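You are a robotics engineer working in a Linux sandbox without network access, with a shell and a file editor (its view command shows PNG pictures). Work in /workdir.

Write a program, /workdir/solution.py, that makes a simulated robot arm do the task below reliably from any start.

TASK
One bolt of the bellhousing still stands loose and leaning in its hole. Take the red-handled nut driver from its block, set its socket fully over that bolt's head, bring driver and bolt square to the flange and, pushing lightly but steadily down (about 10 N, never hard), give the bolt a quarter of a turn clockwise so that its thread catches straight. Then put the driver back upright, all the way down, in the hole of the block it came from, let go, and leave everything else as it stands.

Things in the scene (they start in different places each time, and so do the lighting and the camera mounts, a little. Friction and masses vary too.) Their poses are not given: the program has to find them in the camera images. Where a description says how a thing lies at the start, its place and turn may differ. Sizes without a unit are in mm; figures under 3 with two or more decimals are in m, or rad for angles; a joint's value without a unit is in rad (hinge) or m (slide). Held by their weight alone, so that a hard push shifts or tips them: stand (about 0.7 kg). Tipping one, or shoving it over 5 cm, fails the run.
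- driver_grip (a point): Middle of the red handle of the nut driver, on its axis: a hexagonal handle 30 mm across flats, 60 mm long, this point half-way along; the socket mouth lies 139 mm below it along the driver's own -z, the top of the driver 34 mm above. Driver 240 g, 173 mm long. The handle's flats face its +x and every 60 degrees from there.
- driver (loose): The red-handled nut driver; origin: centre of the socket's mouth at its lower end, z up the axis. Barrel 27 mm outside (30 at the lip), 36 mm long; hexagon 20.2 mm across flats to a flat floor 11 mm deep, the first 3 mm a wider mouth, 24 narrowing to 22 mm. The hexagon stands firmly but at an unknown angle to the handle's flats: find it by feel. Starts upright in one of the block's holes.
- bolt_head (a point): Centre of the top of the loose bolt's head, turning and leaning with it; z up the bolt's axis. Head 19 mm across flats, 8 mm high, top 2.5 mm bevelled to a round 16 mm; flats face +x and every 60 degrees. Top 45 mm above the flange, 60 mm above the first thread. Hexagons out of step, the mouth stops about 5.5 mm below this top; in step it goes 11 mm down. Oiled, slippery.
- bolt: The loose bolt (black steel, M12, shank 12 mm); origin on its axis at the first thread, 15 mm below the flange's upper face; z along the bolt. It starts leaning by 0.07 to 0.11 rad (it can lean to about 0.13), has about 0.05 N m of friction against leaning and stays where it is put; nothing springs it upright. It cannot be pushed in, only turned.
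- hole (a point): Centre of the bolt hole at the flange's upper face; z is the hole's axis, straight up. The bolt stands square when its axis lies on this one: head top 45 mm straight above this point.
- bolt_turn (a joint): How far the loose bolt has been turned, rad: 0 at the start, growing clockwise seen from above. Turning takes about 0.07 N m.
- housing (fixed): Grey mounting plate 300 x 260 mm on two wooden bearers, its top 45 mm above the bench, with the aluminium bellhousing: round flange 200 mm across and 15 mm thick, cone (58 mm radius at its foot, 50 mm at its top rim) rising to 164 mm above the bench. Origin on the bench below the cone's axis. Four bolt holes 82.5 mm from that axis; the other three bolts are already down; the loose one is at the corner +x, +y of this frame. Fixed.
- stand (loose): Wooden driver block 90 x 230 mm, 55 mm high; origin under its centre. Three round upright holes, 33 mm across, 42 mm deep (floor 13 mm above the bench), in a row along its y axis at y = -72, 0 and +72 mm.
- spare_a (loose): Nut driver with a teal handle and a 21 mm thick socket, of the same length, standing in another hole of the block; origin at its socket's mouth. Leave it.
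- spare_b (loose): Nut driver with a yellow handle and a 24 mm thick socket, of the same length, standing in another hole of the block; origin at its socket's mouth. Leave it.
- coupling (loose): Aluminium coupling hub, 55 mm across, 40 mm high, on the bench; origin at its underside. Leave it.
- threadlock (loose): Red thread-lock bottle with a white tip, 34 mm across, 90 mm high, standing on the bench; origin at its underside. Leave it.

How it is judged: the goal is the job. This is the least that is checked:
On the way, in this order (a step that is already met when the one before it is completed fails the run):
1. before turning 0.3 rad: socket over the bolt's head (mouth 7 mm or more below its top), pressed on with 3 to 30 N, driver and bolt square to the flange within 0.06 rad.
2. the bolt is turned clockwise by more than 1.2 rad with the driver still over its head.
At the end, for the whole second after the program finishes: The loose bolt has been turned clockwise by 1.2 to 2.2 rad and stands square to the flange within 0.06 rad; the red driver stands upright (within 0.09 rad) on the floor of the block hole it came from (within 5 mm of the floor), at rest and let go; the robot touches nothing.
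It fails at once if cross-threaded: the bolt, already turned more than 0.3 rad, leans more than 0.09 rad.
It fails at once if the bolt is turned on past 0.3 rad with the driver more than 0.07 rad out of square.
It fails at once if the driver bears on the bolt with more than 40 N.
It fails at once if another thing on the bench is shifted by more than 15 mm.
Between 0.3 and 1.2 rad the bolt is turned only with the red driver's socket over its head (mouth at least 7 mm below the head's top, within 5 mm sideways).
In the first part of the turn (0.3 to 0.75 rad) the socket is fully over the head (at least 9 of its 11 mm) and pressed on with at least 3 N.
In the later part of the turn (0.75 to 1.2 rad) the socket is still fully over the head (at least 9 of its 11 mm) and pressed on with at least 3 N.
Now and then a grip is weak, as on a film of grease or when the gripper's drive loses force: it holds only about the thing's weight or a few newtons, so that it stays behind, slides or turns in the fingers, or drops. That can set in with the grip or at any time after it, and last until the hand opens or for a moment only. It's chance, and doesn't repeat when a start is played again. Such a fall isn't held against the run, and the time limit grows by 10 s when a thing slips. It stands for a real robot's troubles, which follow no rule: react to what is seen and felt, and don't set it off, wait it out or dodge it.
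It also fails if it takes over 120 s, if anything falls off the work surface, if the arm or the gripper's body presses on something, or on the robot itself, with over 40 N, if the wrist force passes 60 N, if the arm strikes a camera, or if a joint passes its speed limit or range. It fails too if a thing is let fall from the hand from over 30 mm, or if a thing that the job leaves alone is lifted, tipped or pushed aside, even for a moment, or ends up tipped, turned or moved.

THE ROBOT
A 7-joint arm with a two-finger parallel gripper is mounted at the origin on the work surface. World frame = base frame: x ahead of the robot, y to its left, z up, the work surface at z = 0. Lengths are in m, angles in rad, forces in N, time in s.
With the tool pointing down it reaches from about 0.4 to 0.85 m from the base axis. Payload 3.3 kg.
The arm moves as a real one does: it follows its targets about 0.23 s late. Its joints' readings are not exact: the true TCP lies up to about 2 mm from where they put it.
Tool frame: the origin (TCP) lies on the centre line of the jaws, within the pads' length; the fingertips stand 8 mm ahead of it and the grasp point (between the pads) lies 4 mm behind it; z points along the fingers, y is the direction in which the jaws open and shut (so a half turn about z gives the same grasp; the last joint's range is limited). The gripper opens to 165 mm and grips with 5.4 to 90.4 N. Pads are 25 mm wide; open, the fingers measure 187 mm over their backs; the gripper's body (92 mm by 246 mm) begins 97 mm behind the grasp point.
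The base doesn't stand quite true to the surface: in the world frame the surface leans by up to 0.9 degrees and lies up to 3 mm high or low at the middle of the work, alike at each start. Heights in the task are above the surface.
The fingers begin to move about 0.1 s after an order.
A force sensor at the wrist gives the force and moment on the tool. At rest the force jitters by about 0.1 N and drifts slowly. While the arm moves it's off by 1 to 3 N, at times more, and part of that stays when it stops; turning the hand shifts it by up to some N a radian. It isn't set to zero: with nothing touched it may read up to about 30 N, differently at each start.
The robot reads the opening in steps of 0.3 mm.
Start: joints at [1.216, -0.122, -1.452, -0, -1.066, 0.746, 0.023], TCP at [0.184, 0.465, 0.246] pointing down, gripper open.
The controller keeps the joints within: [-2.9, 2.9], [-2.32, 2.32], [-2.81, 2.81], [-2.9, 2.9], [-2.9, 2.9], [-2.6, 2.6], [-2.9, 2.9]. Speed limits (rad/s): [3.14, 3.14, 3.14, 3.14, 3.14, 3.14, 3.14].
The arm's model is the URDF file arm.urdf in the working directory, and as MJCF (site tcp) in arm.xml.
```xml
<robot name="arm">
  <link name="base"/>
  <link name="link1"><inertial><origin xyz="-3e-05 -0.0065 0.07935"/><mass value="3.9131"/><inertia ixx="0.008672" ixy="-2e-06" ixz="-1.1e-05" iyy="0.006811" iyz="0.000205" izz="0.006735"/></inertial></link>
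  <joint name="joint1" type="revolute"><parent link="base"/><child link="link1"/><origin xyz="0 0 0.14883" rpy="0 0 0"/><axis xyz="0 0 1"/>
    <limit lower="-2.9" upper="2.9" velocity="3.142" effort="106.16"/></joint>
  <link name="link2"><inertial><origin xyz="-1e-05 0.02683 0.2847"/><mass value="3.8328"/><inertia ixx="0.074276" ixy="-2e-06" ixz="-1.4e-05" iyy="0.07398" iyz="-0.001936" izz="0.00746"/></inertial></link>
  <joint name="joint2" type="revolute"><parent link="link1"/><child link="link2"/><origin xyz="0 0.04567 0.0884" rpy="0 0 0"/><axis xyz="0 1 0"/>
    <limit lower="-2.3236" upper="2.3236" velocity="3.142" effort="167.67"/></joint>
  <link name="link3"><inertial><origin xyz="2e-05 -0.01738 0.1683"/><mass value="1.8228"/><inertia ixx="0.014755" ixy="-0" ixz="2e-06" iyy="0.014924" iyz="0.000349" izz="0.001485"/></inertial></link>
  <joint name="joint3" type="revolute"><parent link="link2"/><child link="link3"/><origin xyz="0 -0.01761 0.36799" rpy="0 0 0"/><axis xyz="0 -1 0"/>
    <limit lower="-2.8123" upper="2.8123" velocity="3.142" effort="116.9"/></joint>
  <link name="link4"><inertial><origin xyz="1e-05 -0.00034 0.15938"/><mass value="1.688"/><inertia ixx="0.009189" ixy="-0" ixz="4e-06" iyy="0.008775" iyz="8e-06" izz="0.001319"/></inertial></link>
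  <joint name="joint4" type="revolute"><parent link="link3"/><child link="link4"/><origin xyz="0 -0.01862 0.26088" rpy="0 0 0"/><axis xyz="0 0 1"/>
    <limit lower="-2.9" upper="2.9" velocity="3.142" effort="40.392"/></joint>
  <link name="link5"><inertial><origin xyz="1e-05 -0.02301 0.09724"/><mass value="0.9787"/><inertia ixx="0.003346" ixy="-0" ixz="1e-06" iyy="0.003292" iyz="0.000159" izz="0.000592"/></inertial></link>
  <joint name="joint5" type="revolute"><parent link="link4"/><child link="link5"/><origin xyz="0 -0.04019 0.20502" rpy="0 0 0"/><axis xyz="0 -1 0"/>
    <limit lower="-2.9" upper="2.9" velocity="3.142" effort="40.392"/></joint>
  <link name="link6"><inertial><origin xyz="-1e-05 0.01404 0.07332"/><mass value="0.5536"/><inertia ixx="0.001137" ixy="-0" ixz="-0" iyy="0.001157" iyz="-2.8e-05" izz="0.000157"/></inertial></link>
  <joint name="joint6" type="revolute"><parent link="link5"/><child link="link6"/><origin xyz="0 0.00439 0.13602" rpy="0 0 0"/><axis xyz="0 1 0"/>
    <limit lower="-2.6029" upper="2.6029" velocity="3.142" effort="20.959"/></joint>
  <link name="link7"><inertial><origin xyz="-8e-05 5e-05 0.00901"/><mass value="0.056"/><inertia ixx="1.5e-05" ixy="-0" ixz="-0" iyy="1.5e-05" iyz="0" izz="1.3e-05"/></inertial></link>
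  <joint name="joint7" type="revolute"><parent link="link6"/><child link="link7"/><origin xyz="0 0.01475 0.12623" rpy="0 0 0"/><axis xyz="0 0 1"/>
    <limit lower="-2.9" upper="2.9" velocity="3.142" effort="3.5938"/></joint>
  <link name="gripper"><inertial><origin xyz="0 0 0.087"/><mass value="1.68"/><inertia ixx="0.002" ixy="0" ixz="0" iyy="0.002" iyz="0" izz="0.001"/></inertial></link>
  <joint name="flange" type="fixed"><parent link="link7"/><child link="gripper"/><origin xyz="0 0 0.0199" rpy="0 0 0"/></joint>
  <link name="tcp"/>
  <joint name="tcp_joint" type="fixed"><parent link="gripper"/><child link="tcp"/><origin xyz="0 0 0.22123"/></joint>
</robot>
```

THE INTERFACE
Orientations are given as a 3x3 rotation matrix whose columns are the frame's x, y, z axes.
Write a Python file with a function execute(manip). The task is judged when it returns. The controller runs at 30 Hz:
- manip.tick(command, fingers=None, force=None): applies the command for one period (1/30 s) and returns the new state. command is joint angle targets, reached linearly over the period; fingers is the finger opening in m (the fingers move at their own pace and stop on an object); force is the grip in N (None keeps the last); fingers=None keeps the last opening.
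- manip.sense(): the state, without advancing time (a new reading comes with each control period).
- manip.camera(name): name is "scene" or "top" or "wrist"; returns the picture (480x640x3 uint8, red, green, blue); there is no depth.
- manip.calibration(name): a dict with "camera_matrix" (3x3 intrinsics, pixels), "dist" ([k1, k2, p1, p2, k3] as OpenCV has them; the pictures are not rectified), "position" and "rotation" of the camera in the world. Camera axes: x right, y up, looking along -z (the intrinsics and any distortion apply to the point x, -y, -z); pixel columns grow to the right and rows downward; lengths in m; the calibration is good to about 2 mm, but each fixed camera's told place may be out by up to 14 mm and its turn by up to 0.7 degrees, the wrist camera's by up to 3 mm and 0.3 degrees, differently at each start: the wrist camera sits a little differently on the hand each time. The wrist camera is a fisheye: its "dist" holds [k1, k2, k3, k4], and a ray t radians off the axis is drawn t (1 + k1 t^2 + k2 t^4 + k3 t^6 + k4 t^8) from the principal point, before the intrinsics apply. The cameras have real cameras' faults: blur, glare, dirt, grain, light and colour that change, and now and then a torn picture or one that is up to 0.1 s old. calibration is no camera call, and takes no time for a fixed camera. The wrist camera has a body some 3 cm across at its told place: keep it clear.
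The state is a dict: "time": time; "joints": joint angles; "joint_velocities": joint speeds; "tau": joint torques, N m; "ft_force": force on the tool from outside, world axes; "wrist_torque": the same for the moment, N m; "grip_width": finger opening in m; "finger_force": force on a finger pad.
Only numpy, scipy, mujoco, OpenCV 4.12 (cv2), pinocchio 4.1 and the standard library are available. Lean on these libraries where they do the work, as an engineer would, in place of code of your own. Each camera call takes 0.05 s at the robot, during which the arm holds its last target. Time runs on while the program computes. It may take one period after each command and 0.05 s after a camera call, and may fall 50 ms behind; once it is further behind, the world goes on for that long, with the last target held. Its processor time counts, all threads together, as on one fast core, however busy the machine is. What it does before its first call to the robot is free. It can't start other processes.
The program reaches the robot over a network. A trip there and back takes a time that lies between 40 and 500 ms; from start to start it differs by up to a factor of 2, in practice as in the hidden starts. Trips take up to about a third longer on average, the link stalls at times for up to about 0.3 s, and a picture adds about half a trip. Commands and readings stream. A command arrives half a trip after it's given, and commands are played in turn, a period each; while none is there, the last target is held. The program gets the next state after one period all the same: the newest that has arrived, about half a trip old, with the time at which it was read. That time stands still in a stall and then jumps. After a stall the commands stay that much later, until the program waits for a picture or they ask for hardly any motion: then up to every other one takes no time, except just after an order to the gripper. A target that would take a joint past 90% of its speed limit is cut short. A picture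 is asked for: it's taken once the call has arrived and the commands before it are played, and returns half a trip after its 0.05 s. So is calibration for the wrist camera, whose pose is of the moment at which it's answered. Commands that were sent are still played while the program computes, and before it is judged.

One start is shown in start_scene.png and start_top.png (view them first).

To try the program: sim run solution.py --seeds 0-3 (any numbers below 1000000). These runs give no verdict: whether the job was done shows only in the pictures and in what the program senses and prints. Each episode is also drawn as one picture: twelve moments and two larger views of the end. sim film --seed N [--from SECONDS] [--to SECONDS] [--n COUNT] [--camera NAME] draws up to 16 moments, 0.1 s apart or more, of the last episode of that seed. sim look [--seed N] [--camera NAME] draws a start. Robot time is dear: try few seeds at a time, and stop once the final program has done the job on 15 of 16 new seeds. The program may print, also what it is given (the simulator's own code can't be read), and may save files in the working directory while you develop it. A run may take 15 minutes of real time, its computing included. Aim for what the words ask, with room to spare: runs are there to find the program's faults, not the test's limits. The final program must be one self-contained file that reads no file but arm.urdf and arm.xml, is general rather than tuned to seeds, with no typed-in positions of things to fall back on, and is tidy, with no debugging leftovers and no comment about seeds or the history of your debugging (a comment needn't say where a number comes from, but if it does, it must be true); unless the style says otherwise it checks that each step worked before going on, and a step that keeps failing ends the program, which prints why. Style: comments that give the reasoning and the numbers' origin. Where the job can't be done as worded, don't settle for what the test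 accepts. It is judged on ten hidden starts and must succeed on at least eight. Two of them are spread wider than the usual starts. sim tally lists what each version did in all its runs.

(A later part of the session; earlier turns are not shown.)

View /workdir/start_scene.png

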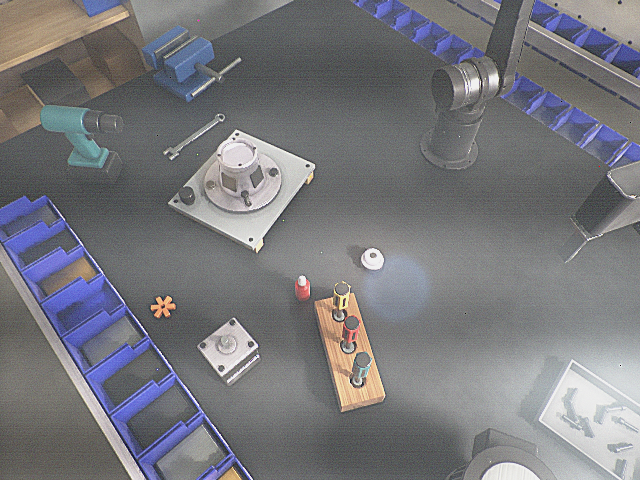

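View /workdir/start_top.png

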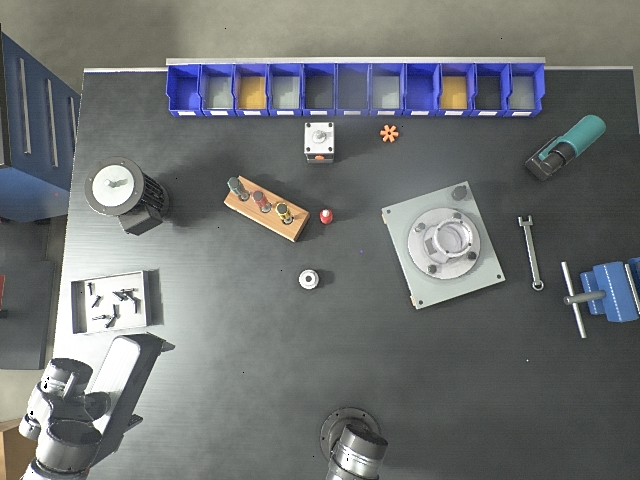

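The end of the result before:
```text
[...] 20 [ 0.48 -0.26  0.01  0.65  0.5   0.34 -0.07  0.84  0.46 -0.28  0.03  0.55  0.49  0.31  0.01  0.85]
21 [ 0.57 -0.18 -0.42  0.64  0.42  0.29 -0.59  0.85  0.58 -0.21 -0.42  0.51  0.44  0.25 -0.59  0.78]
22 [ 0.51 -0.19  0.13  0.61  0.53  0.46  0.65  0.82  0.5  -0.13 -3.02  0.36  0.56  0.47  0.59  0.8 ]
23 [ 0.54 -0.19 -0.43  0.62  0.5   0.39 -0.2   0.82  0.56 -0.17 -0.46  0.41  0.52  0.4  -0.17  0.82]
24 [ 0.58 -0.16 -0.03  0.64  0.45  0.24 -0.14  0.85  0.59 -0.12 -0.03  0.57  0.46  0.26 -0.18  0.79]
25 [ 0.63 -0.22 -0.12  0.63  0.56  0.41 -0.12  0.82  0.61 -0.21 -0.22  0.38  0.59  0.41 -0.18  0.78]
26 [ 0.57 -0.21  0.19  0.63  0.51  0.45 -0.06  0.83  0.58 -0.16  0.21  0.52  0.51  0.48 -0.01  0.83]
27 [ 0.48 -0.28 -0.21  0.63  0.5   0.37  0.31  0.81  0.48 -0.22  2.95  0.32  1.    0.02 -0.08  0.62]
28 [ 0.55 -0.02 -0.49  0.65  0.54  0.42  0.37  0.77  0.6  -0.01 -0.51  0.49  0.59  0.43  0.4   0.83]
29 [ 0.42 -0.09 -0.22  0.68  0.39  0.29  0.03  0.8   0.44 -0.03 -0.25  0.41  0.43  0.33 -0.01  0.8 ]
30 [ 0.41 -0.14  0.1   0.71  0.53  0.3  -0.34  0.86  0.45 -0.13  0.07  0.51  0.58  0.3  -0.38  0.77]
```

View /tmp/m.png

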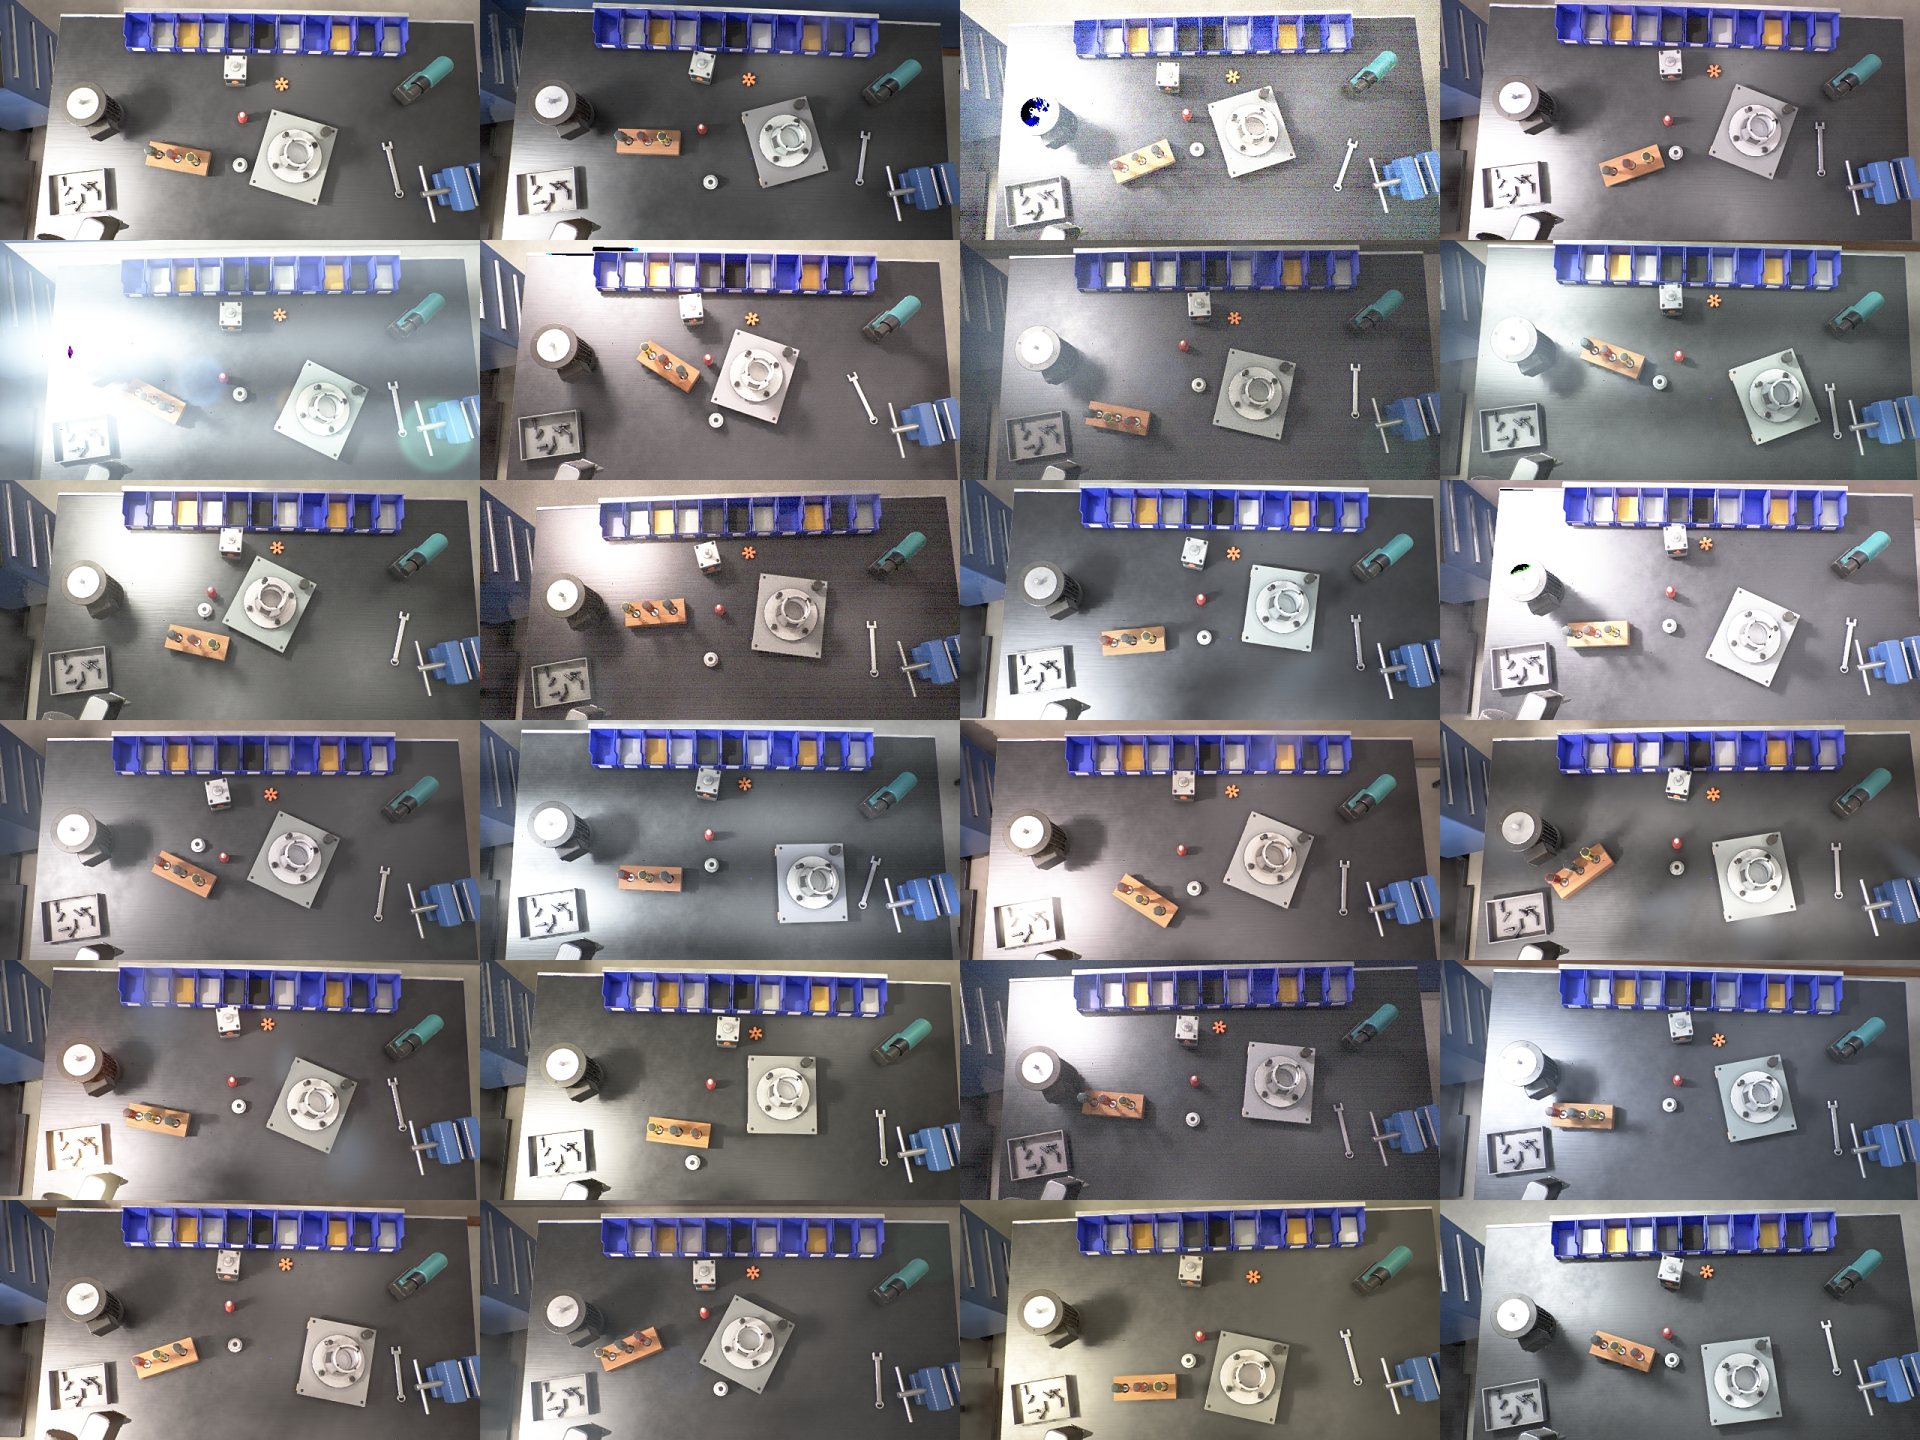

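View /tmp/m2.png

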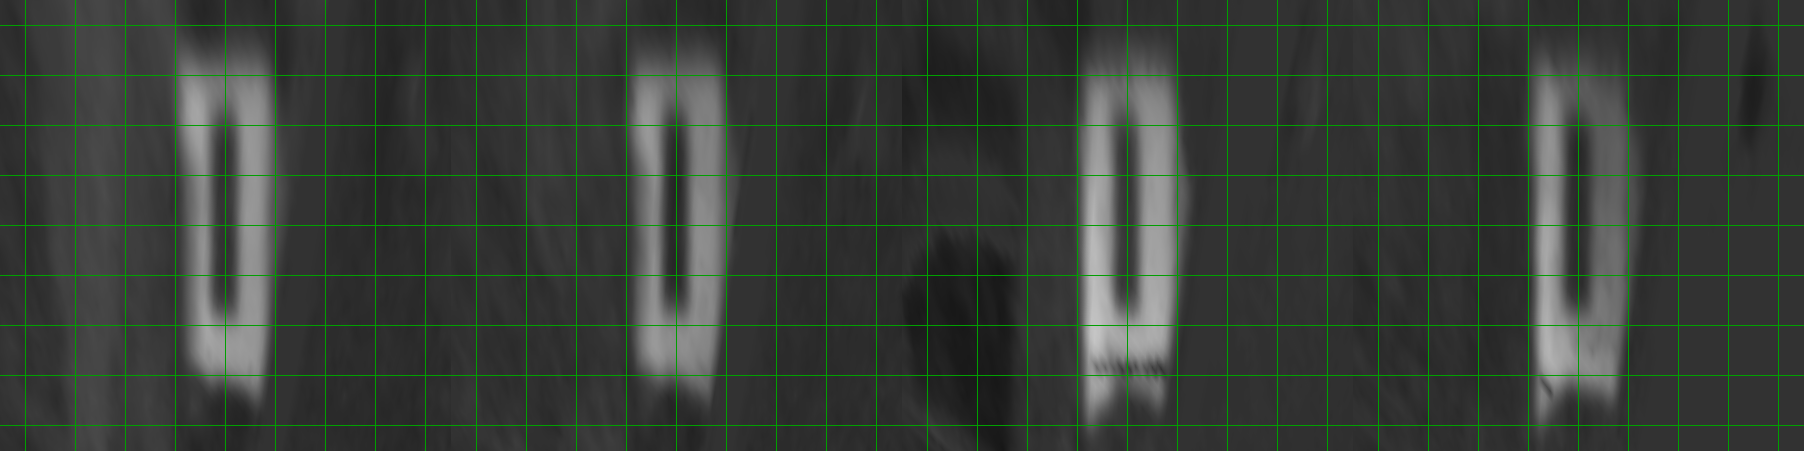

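```bash
cd /workdir; cat > solution.py <<'E'
"""Start the loose bellhousing bolt with the red nut driver and put the driver back.

The fixed cameras find housing and block to about 2 cm.  The wrist camera then measures
them to under a millimetre; seeing the housing with the hand turned three ways also gives
the camera's true seat on the hand and the lean of the bench.  The rest is done by feel:
the socket is lowered over the leaning head, carries it onto the hole's axis, is turned
under light load until it drops into step, and then turns the bolt under 10 N.
"""
import cv2
import mujoco
import numpy as np
from scipy.optimize import least_squares
from scipy.spatial.transform import Rotation

MM = 1e-3
RATE = 30
UP = np.array([0.0, 0.0, 1.0])
FLIP = np.diag([1.0, -1.0, -1.0])  # half a turn about x: tool pointing down; camera axes to OpenCV's
CORNERS = [(1, 1), (-1, 1), (-1, -1), (1, -1)]

# Sizes from the task's description; heights are above the bench.
PLATE_Z, FLANGE_Z, HEAD_Z, RIM_Z = 45 * MM, 60 * MM, 105 * MM, 164 * MM
HOLE_XY = 82.5 * MM / np.sqrt(2)
BOLT_LEVER = 60 * MM  # from the first thread, about which the bolt leans, to the top of its head
BLOCK_Z, FLOOR_Z, HOLE_PITCH = 55 * MM, 13 * MM, 72 * MM
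DRIVER_LENGTH, HANDLE_MIDDLE, HANDLE_FLATS = 173 * MM, 139 * MM, 30 * MM
OUT_OF_STEP, IN_STEP = 5.5 * MM, 11 * MM  # how far the mouth gets below the head's top
PAD_Z = -4 * MM  # the grasp point in the tool frame
# Free turn of the 19 mm head's corners between the 20.2 mm flats of the socket: 0.24 rad.
BACKLASH = 2 * (np.pi / 6 - np.arccos(20.2 / 19 * np.cos(np.pi / 6)))

# Markings that the description leaves out, measured in wrist pictures: dark dots on plate
# and rim and the seated bolts as (centre, radius), the plate's black knob, a handle's cap.
MARKS = ([(np.array([135 * MM * x, 115 * MM * y, PLATE_Z]), 5.5 * MM) for x, y in CORNERS[:3]]
         + [(np.array([30.7 * MM * x, 30.7 * MM * y, RIM_Z]), 4.2 * MM) for x, y in CORNERS]
         + [(np.array([HOLE_XY * x, HOLE_XY * y, 66 * MM]), 11 * MM) for x, y in CORNERS[1:]])
KNOB, KNOB_RADIUS = np.array([116, -88, 85]) * MM, 19 * MM
CAP_RADIUS = 13 * MM

# Mixes of red, green and blue.  The last two ignore white glare; redness also ignores wood.
GREY, WARMTH, REDNESS = (0.3, 0.4, 0.3), (1.0, 0.0, -1.0), (1.0, -2.0, 1.0)

OPEN, GRIP_FORCE = 50 * MM, 70.0  # 10 mm free each side of the handle, yet clear of its neighbours
CARRY_Z = 235 * MM  # mouth over the spare drivers (186 mm) even if the handle slides 30 mm down
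TOUCH, SEARCH_PUSH, TURN_PUSH = 2.5, 5.5, 10.0  # N
STIFFNESS = 4.0 / MM  # N/m, arm and grip together, measured pressing on the bolt
# What is felt takes up to about 1 s to act on the arm (lag and network).  In that time
# the push grows by some 10 N at most, and the search stays within the socket's backlash.
FEEL_SPEED, SEARCH_RATE, TURN_RATE = 3 * MM, 0.22, 0.35


class Failure(Exception):
    """A step could not be done; the message says why."""


class Dropped(Failure):
    """The driver has left the fingers."""


def rot_z(angle):
    return Rotation.from_euler("z", angle).as_matrix()


def rot_vec(vector):
    return Rotation.from_rotvec(vector).as_matrix()


def tilted(up):
    """The small rotation, as a rotation vector, that takes the vertical to `up`."""
    return np.cross(UP, up)


def wrap(angle, period):
    return (angle + period / 2) % period - period / 2


# ---------------------------------------------------------------------------- vision

class View:
    """A picture, the camera's pose and, for the wrist camera, the hand's pose."""

    def __init__(self, image, calibration, hand=None, mount=None):
        self.image = image.astype(np.float32)
        self.matrix = np.asarray(calibration["camera_matrix"], float)
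        self.dist = np.asarray(calibration["dist"], float)
        self.hand = hand
        if hand is None:
            self.lens = cv2
            self.position = np.asarray(calibration["position"])
            self.rotation = np.asarray(calibration["rotation"])
        else:
            self.lens = cv2.fisheye
            self.remount(mount)

    def remount(self, mount):
        position, rotation = self.hand
        self.position, self.rotation = position + rotation @ mount[0], rotation @ mount[1]

    def plan(self, centre, axes, half, step):
        """The picture as it falls on a plane: a square grid about `centre` along two of `axes`."""
        corner = centre - half * step * (axes[:, 0] + axes[:, 1]) - self.position
        to_ray = FLIP @ self.rotation.T @ np.column_stack([step * axes[:, :2], corner])
        u, v = self.lens.initUndistortRectifyMap(self.matrix, self.dist, np.eye(3), np.linalg.inv(to_ray),
                                                 (2 * half + 1,) * 2, cv2.CV_32FC1)
        return cv2.remap(self.image, u, v, cv2.INTER_LINEAR, borderMode=cv2.BORDER_REPLICATE)

    def rays(self, points):
        local = (points - self.position) @ self.rotation @ FLIP
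        return local[..., :2] / local[..., 2:]

    def pixels(self, points):
        rays = self.rays(points)
        return cv2.fisheye.distortPoints(rays.reshape(1, -1, 2), self.matrix, self.dist).reshape(rays.shape)

    def sample(self, points, channel):
        picture = cv2.GaussianBlur(self.image @ np.float32(channel), (0, 0), 0.6)
        return cv2.remap(picture, self.pixels(points).astype(np.float32), None, cv2.INTER_CUBIC)

    def shows(self, point):
        """Whether a point lies in the wrist picture, clear of the gripper's body and bracket."""
        u, v = self.pixels(point)
        return 12 < u < 628 and 12 < v < 295 and not (190 < u < 305 and v > 200)


def disc(radius, centre=(0, 0), count=48):
    """An outline: points and their outward normals."""
    angles = np.arange(count) * 2 * np.pi / count
    normals = np.column_stack([np.cos(angles), np.sin(angles)])
    return np.asarray(centre)[:2] + radius * normals, normals


def polygon(corners, per_side):
    sides = np.roll(corners, -1, 0) - corners
    along = (np.arange(per_side) + 0.5) / per_side
    points = corners[:, None] + along[:, None] * sides[:, None]
    normals = sides[:, ::-1] * [1, -1] / np.linalg.norm(sides, axis=1, keepdims=True)
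    return points.reshape(-1, 2), np.repeat(normals, per_side, 0)


def rectangle(x, y):
    return polygon(np.array(CORNERS) * [x / 2, y / 2], 50)


def hexagon(flats):
    """With a flat facing +x."""
    return polygon(disc(flats / np.sqrt(3), count=12)[0][1::2], 12)


# A shape is a list of (height, channel, weight, outline); the weight is positive where the
# inside is darker in that channel.  Only the knob tells the plate's two ends apart.
HOUSING = [(PLATE_Z, GREY, -1.0, rectangle(300 * MM, 260 * MM)),
           (FLANGE_Z, GREY, -0.3, disc(100 * MM)),
           (KNOB[2], GREY, 0.3, disc(KNOB_RADIUS, KNOB))]
BLOCK = [(BLOCK_Z, WARMTH, -1.0, rectangle(90 * MM, 230 * MM))]
HEAD = [(-4 * MM, GREY, 1.0, hexagon(19 * MM))]
CAP = [(0.0, WARMTH, 1.0, disc(CAP_RADIUS))]
HANDLE = [(-5 * MM, REDNESS, -1.0, hexagon(HANDLE_FLATS)), (-5 * MM, (0, 1, 0), 1.0, hexagon(HANDLE_FLATS))]
SIXTH = np.radians(np.arange(-4, 66, 4))  # every turn of a hexagon


def match(view, shape, origin, axes, turns=(0.0,), reach=6 * MM, step=0.3 * MM):
    """Slide a shape up to `reach` from `origin` and through `turns` to where the picture's edges fit it.

    Returns place, turn and a score of at most 1.  The gradients saturate, so that the
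    direction of an edge counts and its contrast, which the light changes, hardly does.
    """
    span = round(reach / step)
    scores = np.zeros((len(turns), 2 * span + 1, 2 * span + 1), np.float32)
    for height, channel, weight, (points, normals) in shape:
        half = int(np.linalg.norm(points, axis=1).max() / step) + 2
        plan = view.plan(origin + height * axes[:, 2], axes, span + half, step) @ np.float32(channel)
        plan = cv2.GaussianBlur(plan, (0, 0), max(0.9, 0.75 * MM / step))
        slope = np.dstack([cv2.Scharr(plan, -1, 1, 0), cv2.Scharr(plan, -1, 0, 1)])
        size = np.linalg.norm(slope, axis=2, keepdims=True)
        slope /= size + np.percentile(size[::2, ::2], 80) + 1e-3
        for score, turn in zip(scores, turns):
            spin = rot_z(turn)[:2, :2].T
            cols, rows = np.rint(points @ spin / step).astype(int).T + half
            kernel = np.zeros((2 * half + 1, 2 * half + 1, 2), np.float32)
            np.add.at(kernel, (rows, cols), normals @ spin * weight / len(points))
            score += cv2.matchTemplate(slope, kernel, cv2.TM_CCORR)
    best = np.array(np.unravel_index(scores.argmax(), scores.shape))
    peak = best.astype(float)
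    for axis, unit in enumerate(np.eye(3, dtype=int)):  # a parabola finds the peak between samples
        if 0 < best[axis] < scores.shape[axis] - 1:
            a, b, c = (scores[tuple(best + i * unit)] for i in (-1, 0, 1))
            peak[axis] += 0.5 * (a - c) / (a - 2 * b + c - 1e-9)
    place = origin + axes[:, :2] @ (peak[:0:-1] - span) * step
    turn = np.interp(peak[0], np.arange(len(turns)), turns)
    return place, turn, scores.max() / sum(abs(part[2]) for part in shape)


def candidates(views, shape, period):
    """Where each fixed camera sees a shape within the arm's reach, the best match first."""
    turns = np.arange(-period / 2, period / 2, 0.1)
    found = [match(view, shape, np.array([0.3, 0.0, 0.0]), np.eye(3), turns, 0.62, 8 * MM) for view in views]
    return sorted((f for f in found if 0.25 < np.linalg.norm(f[0]) < 0.95), key=lambda f: -f[2])


def refine(view, shape, origin, axes, turn):
    """Find in a wrist picture what a fixed camera has placed to 3 cm and 0.1 rad."""
    return match(view, shape, origin, axes, turn + np.linspace(-0.15, 0.15, 11), 45 * MM, 2 * MM)


def fit_housing(views, origin, turn, mount):
    """Adjust the housing's pose and the wrist camera's mount to the marks seen in all views.

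    Returns origin, axes and mount, or None if too few marks agree.
    """
    seen = []
    for view in views:
        place, angle, _ = refine(view, HOUSING, origin, np.eye(3), turn)
        axes = rot_z(angle)
        for mark, radius in MARKS:
            if view.shows(place + axes @ mark):
                spot, _, score = match(view, [(0.0, GREY, 1.0, disc(radius))], place + axes @ mark, axes)
                if score > 0.4:
                    seen.append((*view.hand, mark, view.rays(spot), score ** 2, [*place, 0, 0, angle]))
    if len(seen) < 10:
        return None
    positions, rotations, marks, rays, weights, guesses = map(np.array, zip(*seen))

    def unpack(x):
        return x[:3], rot_vec([*x[3:5], 0]) @ rot_z(x[5]), (mount[0] + x[6:9], mount[1] @ rot_vec(x[9:]))

    def misses(x):
        centre, frame, seat = unpack(x)
        in_hand = np.einsum("nij,ni->nj", rotations, centre + marks @ frame.T - positions)
        local = (in_hand - seat[0]) @ seat[1] @ FLIP
        return local[:, :2] / local[:, 2:] - rays

    def residuals(x):
        # A sharp mark is good to about 0.001 rad, a quarter pixel.  The priors follow the
        # stated tolerances of the bench's height and lean and of the camera's mount.
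        return np.r_[(misses(x) * weights[:, None] / 0.0006).ravel(),
                     x[2] / (4 * MM), x[3:5] / 0.012, x[6:9] / (2 * MM), x[9:] / 0.003]

    x = least_squares(residuals, np.r_[np.median(guesses, 0), np.zeros(6)], loss="soft_l1", x_scale=1e-3).x
    agree = np.linalg.norm(misses(x), axis=1) < 0.004
    return unpack(x) if agree.sum() >= max(10, 0.7 * len(agree)) else None


def face_samples():
    """Points just inside and just outside the red of the handle's flat that faces the wrist camera.

    The flat runs from 109 to 169 mm above the mouth; its dark stripe, measured in wrist
    pictures, is 5.5 mm wide and 40 mm long.  Each pair straddles an edge by a pixel each way.
    """
    pairs = [((s, h + 2.8 * side), (s, h - 2.8 * side))
             for h, side, width in ((109, 1, 6), (119, -1, 1.5), (159, 1, 1.5), (169, -1, 6))
             for s in np.linspace(-width, width, 6)]
    pairs += [((3.6 * side, h), (1.9 * side, h)) for side in (-1, 1) for h in np.linspace(124, 154, 6)]
    across, height = np.moveaxis(np.array(pairs) * MM, 2, 0)
    points = np.stack([np.full_like(across, HANDLE_FLATS / 2), across, height], -1)
    return points.reshape(-1, 3) @ rot_z(np.radians(150)).T


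# A grip is (x, y, z, pitch): the socket's mouth in the tool frame and the driver's lean
# about the jaws' axis.  In the pads the driver can slide down and pivot.
FACE = face_samples()
NOMINAL_GRIP = np.array([0.0, 0.0, HANDLE_MIDDLE + PAD_Z, 0.0])
SIDEWAYS, SLIDE = np.eye(4)[1], np.eye(4)[2]
PIVOT = np.array([-HANDLE_MIDDLE, 0.0, 0.0, 1.0])


def fit_grip(view, grip, freedoms):
    """The grip that best fits a wrist picture, and its contrast; `freedoms` are (direction, range)."""
    position, rotation = view.hand
    directions, spans = map(np.array, zip(*freedoms))
    count = 41 if len(freedoms) < 3 else 11
    grid = np.stack(np.meshgrid(*[np.linspace(-1, 1, count)] * len(freedoms)), -1).reshape(-1, len(freedoms))
    for zoom in (1.0, 4 / count):
        grips = grip + (grid * spans * zoom) @ directions
        axes = rot_vec(np.outer(-grips[:, 3], [0, 1, 0])) @ FLIP
        in_hand = grips[:, None, :3] + FACE @ axes.transpose(0, 2, 1)
        red = view.sample(position + in_hand @ rotation.T, REDNESS)
        contrast = (red[:, ::2] - red[:, 1::2]).mean(1)
        grip = grips[contrast.argmax()]
    return grip, contrast.max()


# ---------------------------------------------------------------------------- the arm

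def rotation_of(pose):
    """A pose is the TCP's x, y, z, the hand's yaw (not wrapped) and its small tilt about x and y."""
    return rot_vec([*pose[4:], 0]) @ rot_z(pose[3]) @ FLIP


def pose_for(point, yaw, up, offset):
    """The pose that points the hand against `up` and brings `offset` (tool frame) to `point`."""
    pose = np.r_[point, yaw, tilted(up)[:2]]
    pose[:3] -= rotation_of(pose) @ offset
    return pose


def yaw_at(point, last_joint):
    """The hand's yaw over `point` that puts the last joint near the given angle."""
    return np.arctan2(point[1], point[0]) + np.pi - last_joint


class Arm:
    def __init__(self, manip):
        self.manip = manip
        self.model = mujoco.MjModel.from_xml_path("arm.xml")
        self.data = mujoco.MjData(self.model)
        self.lens = manip.calibration("wrist")
        self.state = manip.sense()
        self.target = np.array(self.state["joints"])
        position, rotation = self.hand()
        self.mount = rotation.T @ (self.lens["position"] - position), rotation.T @ self.lens["rotation"]
        yaw = np.arctan2(rotation[1, 0], rotation[0, 0]) % (2 * np.pi)
        self.pose = np.r_[position, yaw, tilted(-rotation[:, 2])[:2]]
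        self.holding = False

    def forward(self, joints):
        self.data.qpos[:] = joints
        mujoco.mj_kinematics(self.model, self.data)
        return self.data.site_xpos[0].copy(), self.data.site_xmat[0].reshape(3, 3).copy()

    def hand(self):
        """The TCP's position and rotation by the latest joint readings."""
        return self.forward(self.state["joints"])

    def yaw(self):
        rotation = self.hand()[1]
        return self.pose[3] + wrap(np.arctan2(rotation[1, 0], rotation[0, 0]) - self.pose[3], 2 * np.pi)

    def inverse(self, pose):
        """Joint angles for a pose close to the last target, by damped least squares."""
        joints, goal, jacobian = self.target.copy(), rotation_of(pose), np.zeros((6, 7))
        for _ in range(3):
            position, rotation = self.forward(joints)
            mujoco.mj_comPos(self.model, self.data)
            mujoco.mj_jacSite(self.model, self.data, jacobian[:3], jacobian[3:], 0)
            error = np.r_[pose[:3] - position, Rotation.from_matrix(goal @ rotation.T).as_rotvec()]
            joints += jacobian.T @ np.linalg.solve(jacobian @ jacobian.T + 1e-6 * np.eye(6), error)
        if np.any(np.abs(joints) > self.model.jnt_range[:, 1] - 0.05) or np.abs(error).max() > MM:
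            raise Failure(f"the arm cannot reach {pose[:4].round(3)}")
        return joints

    def step(self, pose=None, **fingers):
        if pose is not None:
            self.pose, self.target = pose, self.inverse(pose)
        self.state = self.manip.tick(self.target, **fingers)
        if self.holding and self.state["grip_width"] < 0.7 * HANDLE_FLATS:
            self.holding = False
            raise Dropped("the driver slid out of the fingers")

    def wait(self, seconds, until=lambda: False):
        for _ in range(round(seconds * RATE)):
            self.step()
            if until():
                return True
        return False

    def move(self, *poses, pace=1.0):
        """Go by straight legs with smooth speed; a leg starts when the one before is 90 % done."""
        start = self.pose
        legs = np.diff([start, *poses], axis=0)
        lengths = np.linalg.norm(legs[:, :3], axis=1)
        # Peaks stay under about 0.7 m/s, 2 m/s^2 and, in yaw, 2.4 rad/s.
        times = np.max([lengths / 0.35, 1.8 * np.sqrt(lengths), np.abs(legs[:, 3]) / 1.4 + 0.25], 0) / pace
        starts = np.r_[0, np.cumsum(0.75 * times[:-1])]
        for tick in range(1, int((starts + times).max() * RATE) + 2):
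            phase = np.clip((tick / RATE - starts) / times, 0, 1)
            self.step(start + (phase - np.sin(2 * np.pi * phase) / (2 * np.pi)) @ legs)

    def settle(self):
        """Wait until the readings, which come late, show the arm at its target."""
        self.wait(1.5, lambda: np.linalg.norm(self.hand()[0] - self.pose[:3]) < 0.4 * MM)

    def look(self):
        self.wait(0.45)  # twice the arm's lag, so that it stands when the picture is taken
        image = self.manip.camera("wrist")
        self.state = self.manip.sense()
        return View(image, self.lens, self.hand(), self.mount)

    def open(self):
        self.holding = False
        self.step(fingers=OPEN)
        if not self.wait(2.5, lambda: self.state["grip_width"] > OPEN - 5 * MM):
            raise Failure("the fingers do not open")

    def close(self):
        """Close on the handle; True if the pads lie firmly on its flats (its corners are 34.6 mm apart)."""
        self.step(fingers=0.0, force=GRIP_FORCE)
        firm = self.wait(1.8, lambda: self.state["finger_force"] > 0.8 * GRIP_FORCE)
        self.wait(0.15)
        self.holding = firm and abs(self.state["grip_width"] - HANDLE_FLATS) < 1.3 * MM
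        return self.holding


# ---------------------------------------------------------------------------- the job

class Job:
    def __init__(self, manip):
        self.manip = manip
        self.arm = Arm(manip)
        self.up = UP  # the bench's normal
        self.grip = NOMINAL_GRIP
        self.zero = 0.0  # the force reading along `up` with the driver hanging free
        self.trim = np.zeros(3)  # sideways correction of the arm's give under load

    def say(self, text):
        print(f"{self.arm.state['time']:6.1f} s  {text}")

    def run(self):
        views = [View(self.manip.camera(name), self.manip.calibration(name)) for name in ("top", "scene")]
        housings, blocks = candidates(views, HOUSING, 2 * np.pi), candidates(views, BLOCK, np.pi)
        self.arm.step(fingers=OPEN)
        self.measure_housing(housings)
        self.find_driver(blocks)
        self.pick()
        self.start_bolt()
        self.put_back()
        self.say("done")

    # ------------------------------------------------------------------------ finding things

    def look_down(self, point, yaw, *via):
        """Take a wrist picture from `point`."""
        self.arm.move(*via, pose_for(point, yaw, self.up, self.arm.mount[0]))
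        return self.arm.look()

    def risen(self, height):
        """The present pose with the TCP at least so high."""
        pose = self.arm.pose.copy()
        pose[2] = max(pose[2], height)
        return pose

    def find_head(self, view):
        return match(view, HEAD, self.axis, self.axes, SIXTH, 11 * MM)

    def measure_housing(self, guesses):
        """Find the hole's axis and the bolt's head, looking straight down on the bolt."""
        arm = self.arm
        for origin, turn, _ in guesses:
            bolt = origin + rot_z(turn) @ [HOLE_XY, HOLE_XY, 0]
            views = []
            # The camera is 0.2 m above the TCP, so at 0.42 m the fingers clear the cone by 45 mm.
            # Views beyond the third are for when glare or a torn picture spoils one.
            for joint, height in ((1.5, 0.47), (0.1, 0.42), (-1.3, 0.42), (-0.6, 0.46), (0.8, 0.44)):
                via = [] if views else [self.risen(0.29)]
                views.append(self.look_down(bolt + height * UP, yaw_at(bolt, joint), *via))
                fit = fit_housing(views, origin, turn, arm.mount) if len(views) >= 3 else None
                if fit is not None and self.accept_housing(views, *fit):
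                    return
        raise Failure("the housing with its loose bolt was not found")

    def accept_housing(self, views, origin, axes, mount):
        """Take over a fit if two views agree on where the head is."""
        self.axes, self.axis = axes, origin + axes @ [HOLE_XY, HOLE_XY, HEAD_Z]
        for view in views:
            view.remount(mount)
        heads = [head for head in map(self.find_head, views) if head[2] > 0.45]
        agreed = max(([b for b in heads if np.linalg.norm(a[0] - b[0]) < MM] for a in heads), key=len, default=[])
        if len(agreed) < 2:
            for view in views:
                view.remount(self.arm.mount)
            return False
        self.arm.mount, self.up, self.bench = mount, axes[:, 2], origin
        self.level = rot_vec(tilted(self.up))
        self.head = np.mean([head[0] for head in agreed], 0)
        self.head_turn = np.angle(sum(np.exp(6j * head[1]) for head in agreed)) / 6
        self.say(f"bolt found, leaning {np.linalg.norm(self.head - self.axis) / BOLT_LEVER:.3f} rad")
        return True

    def find_driver(self, guesses):
        """Find the block and the hole in which the red driver stands."""
        ring = np.c_[disc(15 * MM)[0], np.full(48, FLOOR_Z + DRIVER_LENGTH)]
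        sides = np.array([ring - depth * UP for depth in np.linspace(4, 34, 4) * MM]).reshape(-1, 3)
        for origin, turn, _ in guesses * 2:
            origin = origin - ((origin - self.bench) @ self.up) * UP
            # The gripper's long body lies across the block, which runs up the picture;
            # stepping back and aside keeps all three handles out from behind the bracket.
            yaw = yaw_at(origin, -1.0) + wrap(turn + np.pi / 2 - yaw_at(origin, -1.0), np.pi)
            view = self.look_down(origin + rot_z(yaw) @ [0.03, -0.03, 0.47], yaw, self.risen(0.27))
            origin, turn, score = refine(view, BLOCK, origin, self.level, turn)
            holes = [origin + self.level @ rot_z(turn) @ [0, i * HOLE_PITCH, 0] for i in (-1, 0, 1)]
            red = np.percentile(view.sample(np.array(holes)[:, None] + sides, REDNESS), 85, axis=1)
            print('DBG block', score, red)
            if score > 0.35 and red.max() > np.median(red) + 12:
                self.floor = holes[red.argmax()] + FLOOR_Z * self.up
                self.block_yaw = self.pick_yaw = yaw
                return
        raise Failure("the block with the red driver was not found")

    def measure_driver(self):
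        """Place and yaw for gripping the driver in its hole, once two pictures from above agree."""
        top, yaw, last = self.floor + DRIVER_LENGTH * self.up, self.pick_yaw, None
        for height in (0.25, 0.235, 0.27, 0.24, 0.29):
            view = self.look_down(top + height * self.up, yaw)
            cap, _, score = match(view, CAP, top, self.level, reach=9 * MM)
            _, turn, sharpness = match(view, HANDLE, cap, self.level, SIXTH, 1.2 * MM)
            print('DBG cap', (cap - top) / MM, score, turn, sharpness)
            if score < 0.4 or sharpness < 0.2:
                continue
            # The jaws' axis, a quarter turn from the yaw, must meet a pair of flats.
            yaw = self.block_yaw + wrap(turn + np.pi / 2 - self.block_yaw, np.pi / 3)
            if last is not None and np.linalg.norm(cap - top) < 1.2 * MM and abs(wrap(turn - last, np.pi / 3)) < 0.1:
                return cap - DRIVER_LENGTH * self.up, yaw + wrap(last - turn, np.pi / 3) / 2
            top, last = cap, turn
        raise Failure("the red driver's handle cannot be made out in its hole")

    # ------------------------------------------------------------------------ the driver in the hand

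    def driver_at(self, point, yaw):
        """The pose that holds the driver square to the bench with its mouth at `point`."""
        hand_up = self.up - np.sin(self.grip[3]) * rot_z(yaw)[:, 0]
        return pose_for(point, yaw, hand_up, self.grip[:3])

    def mouth(self):
        position, rotation = self.arm.hand()
        return position + rotation @ self.grip[:3]

    def above(self, point, height):
        """The point over `point` at a height above the bench."""
        return point + (height - (point - self.bench) @ self.up) * self.up

    def pick(self):
        """Grip the handle and prove the grip by a lift that keeps the socket in its hole."""
        arm = self.arm
        for _ in range(4):
            self.grip = NOMINAL_GRIP
            self.floor, self.pick_yaw = self.measure_driver()
            hover = self.driver_at(self.floor + 60 * MM * self.up, self.pick_yaw)
            arm.move(hover)
            arm.move(self.driver_at(self.floor, self.pick_yaw), pace=0.7)
            arm.settle()
            try:
                if arm.close():
                    self.learn_grip()
                    arm.move(self.driver_at(self.floor + 15 * MM * self.up, self.pick_yaw), pace=0.5)
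                    if not self.slipped():
                        self.say("driver in hand")
                        return
                    self.feel(self.floor, -4 * MM)
            except Dropped:
                pass
            self.say("the grip does not hold; gripping again")
            arm.open()
            arm.move(hover)
        raise Failure("the grip on the driver keeps failing")

    def learn_grip(self):
        """With the driver still standing, note how the camera's reading of a known grip is off."""
        view = self.arm.look()
        position, rotation = view.hand
        self.grip = np.r_[rotation.T @ (self.floor - position), np.arcsin(rotation[:, 0] @ self.up)]
        self.grip[1] = 0.0  # the jaws centre it
        seen, self.contrast = fit_grip(view, self.grip, [(SLIDE, 6 * MM), (PIVOT, 0.06), (SIDEWAYS, 1.5 * MM)])
        self.grip_bias = seen - self.grip
        print('DBG grip', self.grip, self.grip_bias, self.contrast)

    def slipped(self):
        """Look whether the driver has moved in the fingers, and if so take over its new place."""
        for _ in range(3):  # a torn or glared picture must not count as a slip
            seen, contrast = fit_grip(self.arm.look(), self.grip + self.grip_bias, [(SLIDE, 36 * MM), (PIVOT, 0.25)])
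            change = seen - self.grip_bias - self.grip
            print('DBG slip', change, contrast)
            if contrast < 0.3 * self.contrast:
                continue
            if abs(change[2]) < 2 * MM and abs(change[3]) < 0.025:
                return False
            self.grip = self.grip + change
            self.say(f"the driver has slid {change[2] / MM:.0f} mm and pivoted {change[3]:.2f} rad in the fingers")
            return True
        return False

    # ------------------------------------------------------------------------ feeling

    def push(self):
        return self.arm.state["ft_force"] @ self.up - self.zero

    def tare(self):
        """Zero the push at rest, just before contact: moves and turns of the hand shift the reading."""
        self.arm.settle()
        readings = []
        for _ in range(6):
            self.arm.step()
            readings.append(self.arm.state["ft_force"] @ self.up)
        self.zero = np.mean(readings)

    def commanded(self, point):
        """The height over `point` at which the mouth is ordered to be."""
        pose = self.arm.pose
        return (pose[:3] + rotation_of(pose) @ self.grip[:3] - point) @ self.up

    def feel(self, point, lowest):
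        """Lower the mouth slowly on the line through `point` until it touches.

        Returns the height of the touch over `point`, or None if there was none down to `lowest`.
        """
        arm = self.arm
        height, touches = self.commanded(point), 0
        for _ in range(int(((height - lowest) / FEEL_SPEED + 1.2) * RATE)):
            height = max(lowest, height - FEEL_SPEED / RATE)
            arm.step(self.driver_at(point + height * self.up, arm.pose[3]))
            touches = touches + 1 if self.push() > TOUCH else 0
            if touches == 2:  # the order has run ahead of the reading: take it back to there
                height = (self.mouth() - point) @ self.up
                arm.step(self.driver_at(point + height * self.up, arm.pose[3]))
                return height
        return None

    def press(self, force, turn=0.0):
        """One period of pressing on the bolt while turning clockwise by `turn`."""
        # Low gains (0.4 and 0.5 per second) keep both loops calm in spite of the delay.
        height = self.commanded(self.axis) - 0.4 * (force - self.push()) / STIFFNESS / RATE
        aside = self.axis - self.mouth()
        aside -= (aside @ self.up) * self.up
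        self.trim = np.clip(self.trim + 0.5 * aside / RATE, -3 * MM, 3 * MM)
        self.arm.step(self.driver_at(self.axis + self.trim + height * self.up, self.arm.pose[3] - turn))

    def load(self, touch, force):
        """Raise the push from a touch to `force`; False if the driver gives way instead."""
        height = touch - (force - TOUCH) / STIFFNESS
        self.trim = np.zeros(3)
        self.arm.move(self.driver_at(self.axis + height * self.up, self.arm.pose[3]), pace=0.5)
        self.arm.wait(0.5)
        for _ in range(4 * RATE):
            self.press(force)
            if self.push() > 0.8 * force:
                return True
            if (self.mouth() - self.axis) @ self.up < height - 2 * MM:
                break
        return False

    def unload(self):
        """Take the push off, leaving the socket over the head."""
        height = (self.mouth() - self.axis) @ self.up + max(self.push(), 0) / STIFFNESS
        self.arm.move(self.driver_at(self.axis + height * self.up, self.arm.pose[3]), pace=0.3)

    # ------------------------------------------------------------------------ the bolt

    def start_bolt(self):
        arm = self.arm
        yaw = yaw_at(self.axis, -1.3)  # leaves the last joint room for the search and the turn
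        arm.move(self.driver_at(self.above(self.floor, CARRY_Z), self.pick_yaw),
                 self.driver_at(self.above(self.head, CARRY_Z), yaw),
                 self.driver_at(self.head + 40 * MM * self.up, yaw), pace=0.8)
        self.cap_head(yaw)
        self.turn_bolt()
        self.lift_off()
        view = self.look_down(self.above(self.axis, CARRY_Z + 0.32), arm.pose[3],
                              self.driver_at(self.above(self.axis, CARRY_Z - 0.02), arm.pose[3]))
        head, turn, score = self.find_head(view)
        print('DBG after', (head - self.axis) / MM, np.degrees(wrap(self.head_turn - turn - np.pi / 2, np.pi / 3)), score)

    def cap_head(self, yaw):
        """Set the mouth over the leaning head and carry the head onto the hole's axis."""
        arm = self.arm
        self.slipped()
        arm.move(self.driver_at(self.head + 3 * MM * self.up, yaw), pace=0.6)
        self.tare()
        touch = self.feel(self.head, -IN_STEP - 3 * MM)
        print('DBG first touch', touch)
        # Under load the leaning bolt resists with 3 N, which bends the arm by millimetres;
        # unloaded it takes under 1 N.
        arm.move(self.driver_at(self.head + (touch + 0.7 * MM) * self.up, yaw))
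        arm.wait(0.3)
        arm.move(self.driver_at(self.axis + (touch + 0.7 * MM) * self.up, yaw), pace=0.3)
        arm.settle()

    def turn_bolt(self):
        arm = self.arm
        goal = arm.pose[3] - np.pi / 2 - BACKLASH / 2
        level = gave_at = None
        for _ in range(6):
            touch = self.feel(self.axis, -IN_STEP - 4 * MM)
            print('DBG touch', touch)
            if level is not None and touch < level - 3 * MM:
                goal = gave_at - np.pi / 2 - BACKLASH
            level = touch
            seated = touch < -(OUT_OF_STEP + IN_STEP) / 2
            force, rate = (TURN_PUSH, TURN_RATE) if seated else (SEARCH_PUSH, SEARCH_RATE)
            print('DBG load', self.load(touch, force), self.push())
            self.say("seated" if seated else "searching")
            while arm.pose[3] > goal and self.push() > 0.45 * force:
                self.press(force, rate / RATE)
            if arm.pose[3] <= goal:
                for _ in range(RATE):
                    self.press(force)
                return
            gave_at = arm.yaw()

    def lift_off(self):
        arm = self.arm
        self.unload()
        arm.wait(0.3)
        yaw = arm.pose[3] + BACKLASH / 3
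        arm.move(self.driver_at(self.axis + self.commanded(self.axis) * self.up, yaw))
        arm.move(self.driver_at(self.axis - 5 * MM * self.up, yaw), pace=0.4)
        self.slipped()
        arm.move(self.driver_at(self.axis + 8 * MM * self.up, yaw), pace=0.5)

    # ------------------------------------------------------------------------ back in the block

    def put_back(self):
        arm, yaw = self.arm, self.pick_yaw
        rim = self.above(self.floor, BLOCK_Z)
        arm.move(self.driver_at(self.above(self.mouth(), CARRY_Z), arm.pose[3]),
                 self.driver_at(self.above(rim, CARRY_Z), yaw),
                 self.driver_at(rim + 40 * MM * self.up, yaw), pace=0.8)
        self.slipped()
        arm.move(self.driver_at(rim + 3 * MM * self.up, yaw), pace=0.6)
        self.tare()
        print('DBG rim', self.feel(rim, -4 * MM))
        arm.move(self.driver_at(self.floor + 4 * MM * self.up, yaw), pace=0.4)
        print('DBG floor', self.feel(self.floor, -4 * MM))
        arm.wait(0.3)
        arm.open()
        arm.move(self.driver_at(self.floor + 60 * MM * self.up, yaw), pace=0.7)
        print('DBG end', self.measure_driver()[0] - self.floor)


def execute(manip):
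    cv2.setNumThreads(1)
    job = Job(manip)
    try:
        job.run()
    except Failure as failure:
        job.say(f"stopped: {failure}")
E
cat > dev/go.sh <<'E'
#!/bin/bash
# usage: go.sh tag seeds [injection file]
cd /workdir; (cat solution.py; echo "_TAG='$1'"; cat dev/rec.py; [ -n "$3" ] && cat $3) > dev/run.py; sim run dev/run.py --seeds $2
E
chmod +x dev/go.sh; time dev/go.sh a 2-3
```

```text
seed 2: ran (71.85 s, 1.89 s of it while the program computed)
  peaks (forces smoothed over 0.04 s; joint_speed as a share of its limit): {'wrist_N': 7.58, 'joint_speed': 0.7}
  printed:
      10.2 s  bolt found, leaning 0.094 rad
    DBG block 0.7732081 [20.7382  0.5997  4.1979]
    DBG cap [-1.1172  1.6558 -0.0074] 0.7845215 0.7550354846154008 0.42021018
    DBG cap [ 1.2014 -1.0665  0.0034] 0.80515826 0.7496089006619847 0.44657978
    DBG cap [-0.5418  1.1981 -0.0061] 0.77286005 0.7648409532460514 0.43366686
    DBG cap [-0.2855  0.3441 -0.0014] 0.8010134 0.7507447086982818 0.44612712
    DBG grip [0.     0.     0.135  0.0001] [-0.0033  0.0002  0.0008  0.024 ] 18.823685
    DBG slip [ 0.      0.      0.0002 -0.    ] 19.351227
      24.0 s  driver in hand
    DBG slip [-0.0002  0.      0.      0.0012] 22.993908
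    DBG first touch -0.004079276861819206
    DBG touch -0.004704219209246568
    DBG load True 7.4518991563763874
      37.0 s  searching
    DBG touch -0.009892849310415851
    DBG load True 8.302753150641797
      43.2 s  seated
    DBG slip [-0.0002  0.      0.      0.0012] 6.0421214
    DBG after [-0.2262 -1.9138  0.0129] 2.609384763671093 0.74407995
    DBG slip [ 0.0016  0.      0.     -0.0113] 20.133007
    DBG rim None
    DBG floor -1.8993348386341588e-05
    DBG cap [-0.1499  0.038   0.0002] 0.7816508 0.7510929711062693 0.45735478
    DBG cap [ 0.3807  0.091  -0.0017] 0.7842691 0.7534101053872605 0.4399965
    DBG end [ 0.0002  0.0001 -0.    ]
      70.3 s  done
    saved data/a_3768876.pkl
seed 3: ran (70.52 s, 1.99 s of it while the program computed)
  peaks (forces smoothed over 0.04 s; joint_speed as a share of its limit): {'wrist_N': 8.26, 'joint_speed': 0.7}
  printed:
      10.2 s  bolt found, leaning 0.083 rad
    DBG block 0.8068255 [-2.2132 65.1497  2.5489]
    DBG cap [ 0.1173 -0.1431  0.0008] 0.779642 0.894835222569344 0.46573538
    DBG cap [ 0.4885 -0.2336  0.0008] 0.7921978 0.8911981517910011 0.49600723
    DBG grip [0.     0.     0.135  0.0001] [-0.0023 -0.0005 -0.0012  0.0164] 46.605476
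    DBG slip [ 0.0005  0.     -0.0002 -0.0037] 53.60408
      21.2 s  driver in hand
    DBG slip [ 0.      0.     -0.0002  0.    ] 50.0403
    DBG first touch -0.004227167729437171
    DBG touch -0.0044745927921545385
    DBG load True 6.08167005655236
      34.1 s  searching
    DBG touch -0.00974233867177216
    DBG load True 10.745043877109284
      41.3 s  seated
    DBG slip [-0.0021  0.     -0.0007  0.0149] 16.250772
    DBG after [ 0.496  -1.4453  0.0088] 4.905233753051407 0.8225144
    DBG slip [ 0.001   0.      0.     -0.0073] 57.211838
    DBG rim None
    DBG floor -2.9511141702004374e-05
    DBG cap [-0.3507 -0.42    0.0033] 0.77623403 0.9019221688685323 0.45530242
    DBG cap [ 0.3712  0.2836 -0.0024] 0.77250075 0.8932053274106208 0.46482408
    DBG end [ 0.     -0.0001  0.    ]
      69.0 s  done
    saved data/a_3889713.pkl
seed 2 drawn, picture: /workdir/pics/film_6_2.png
seed 3 drawn, picture: /workdir/pics/film_6_3.png
2 run

real	2m3.453s
user	0m0.029s
sys	0m0.020s
```

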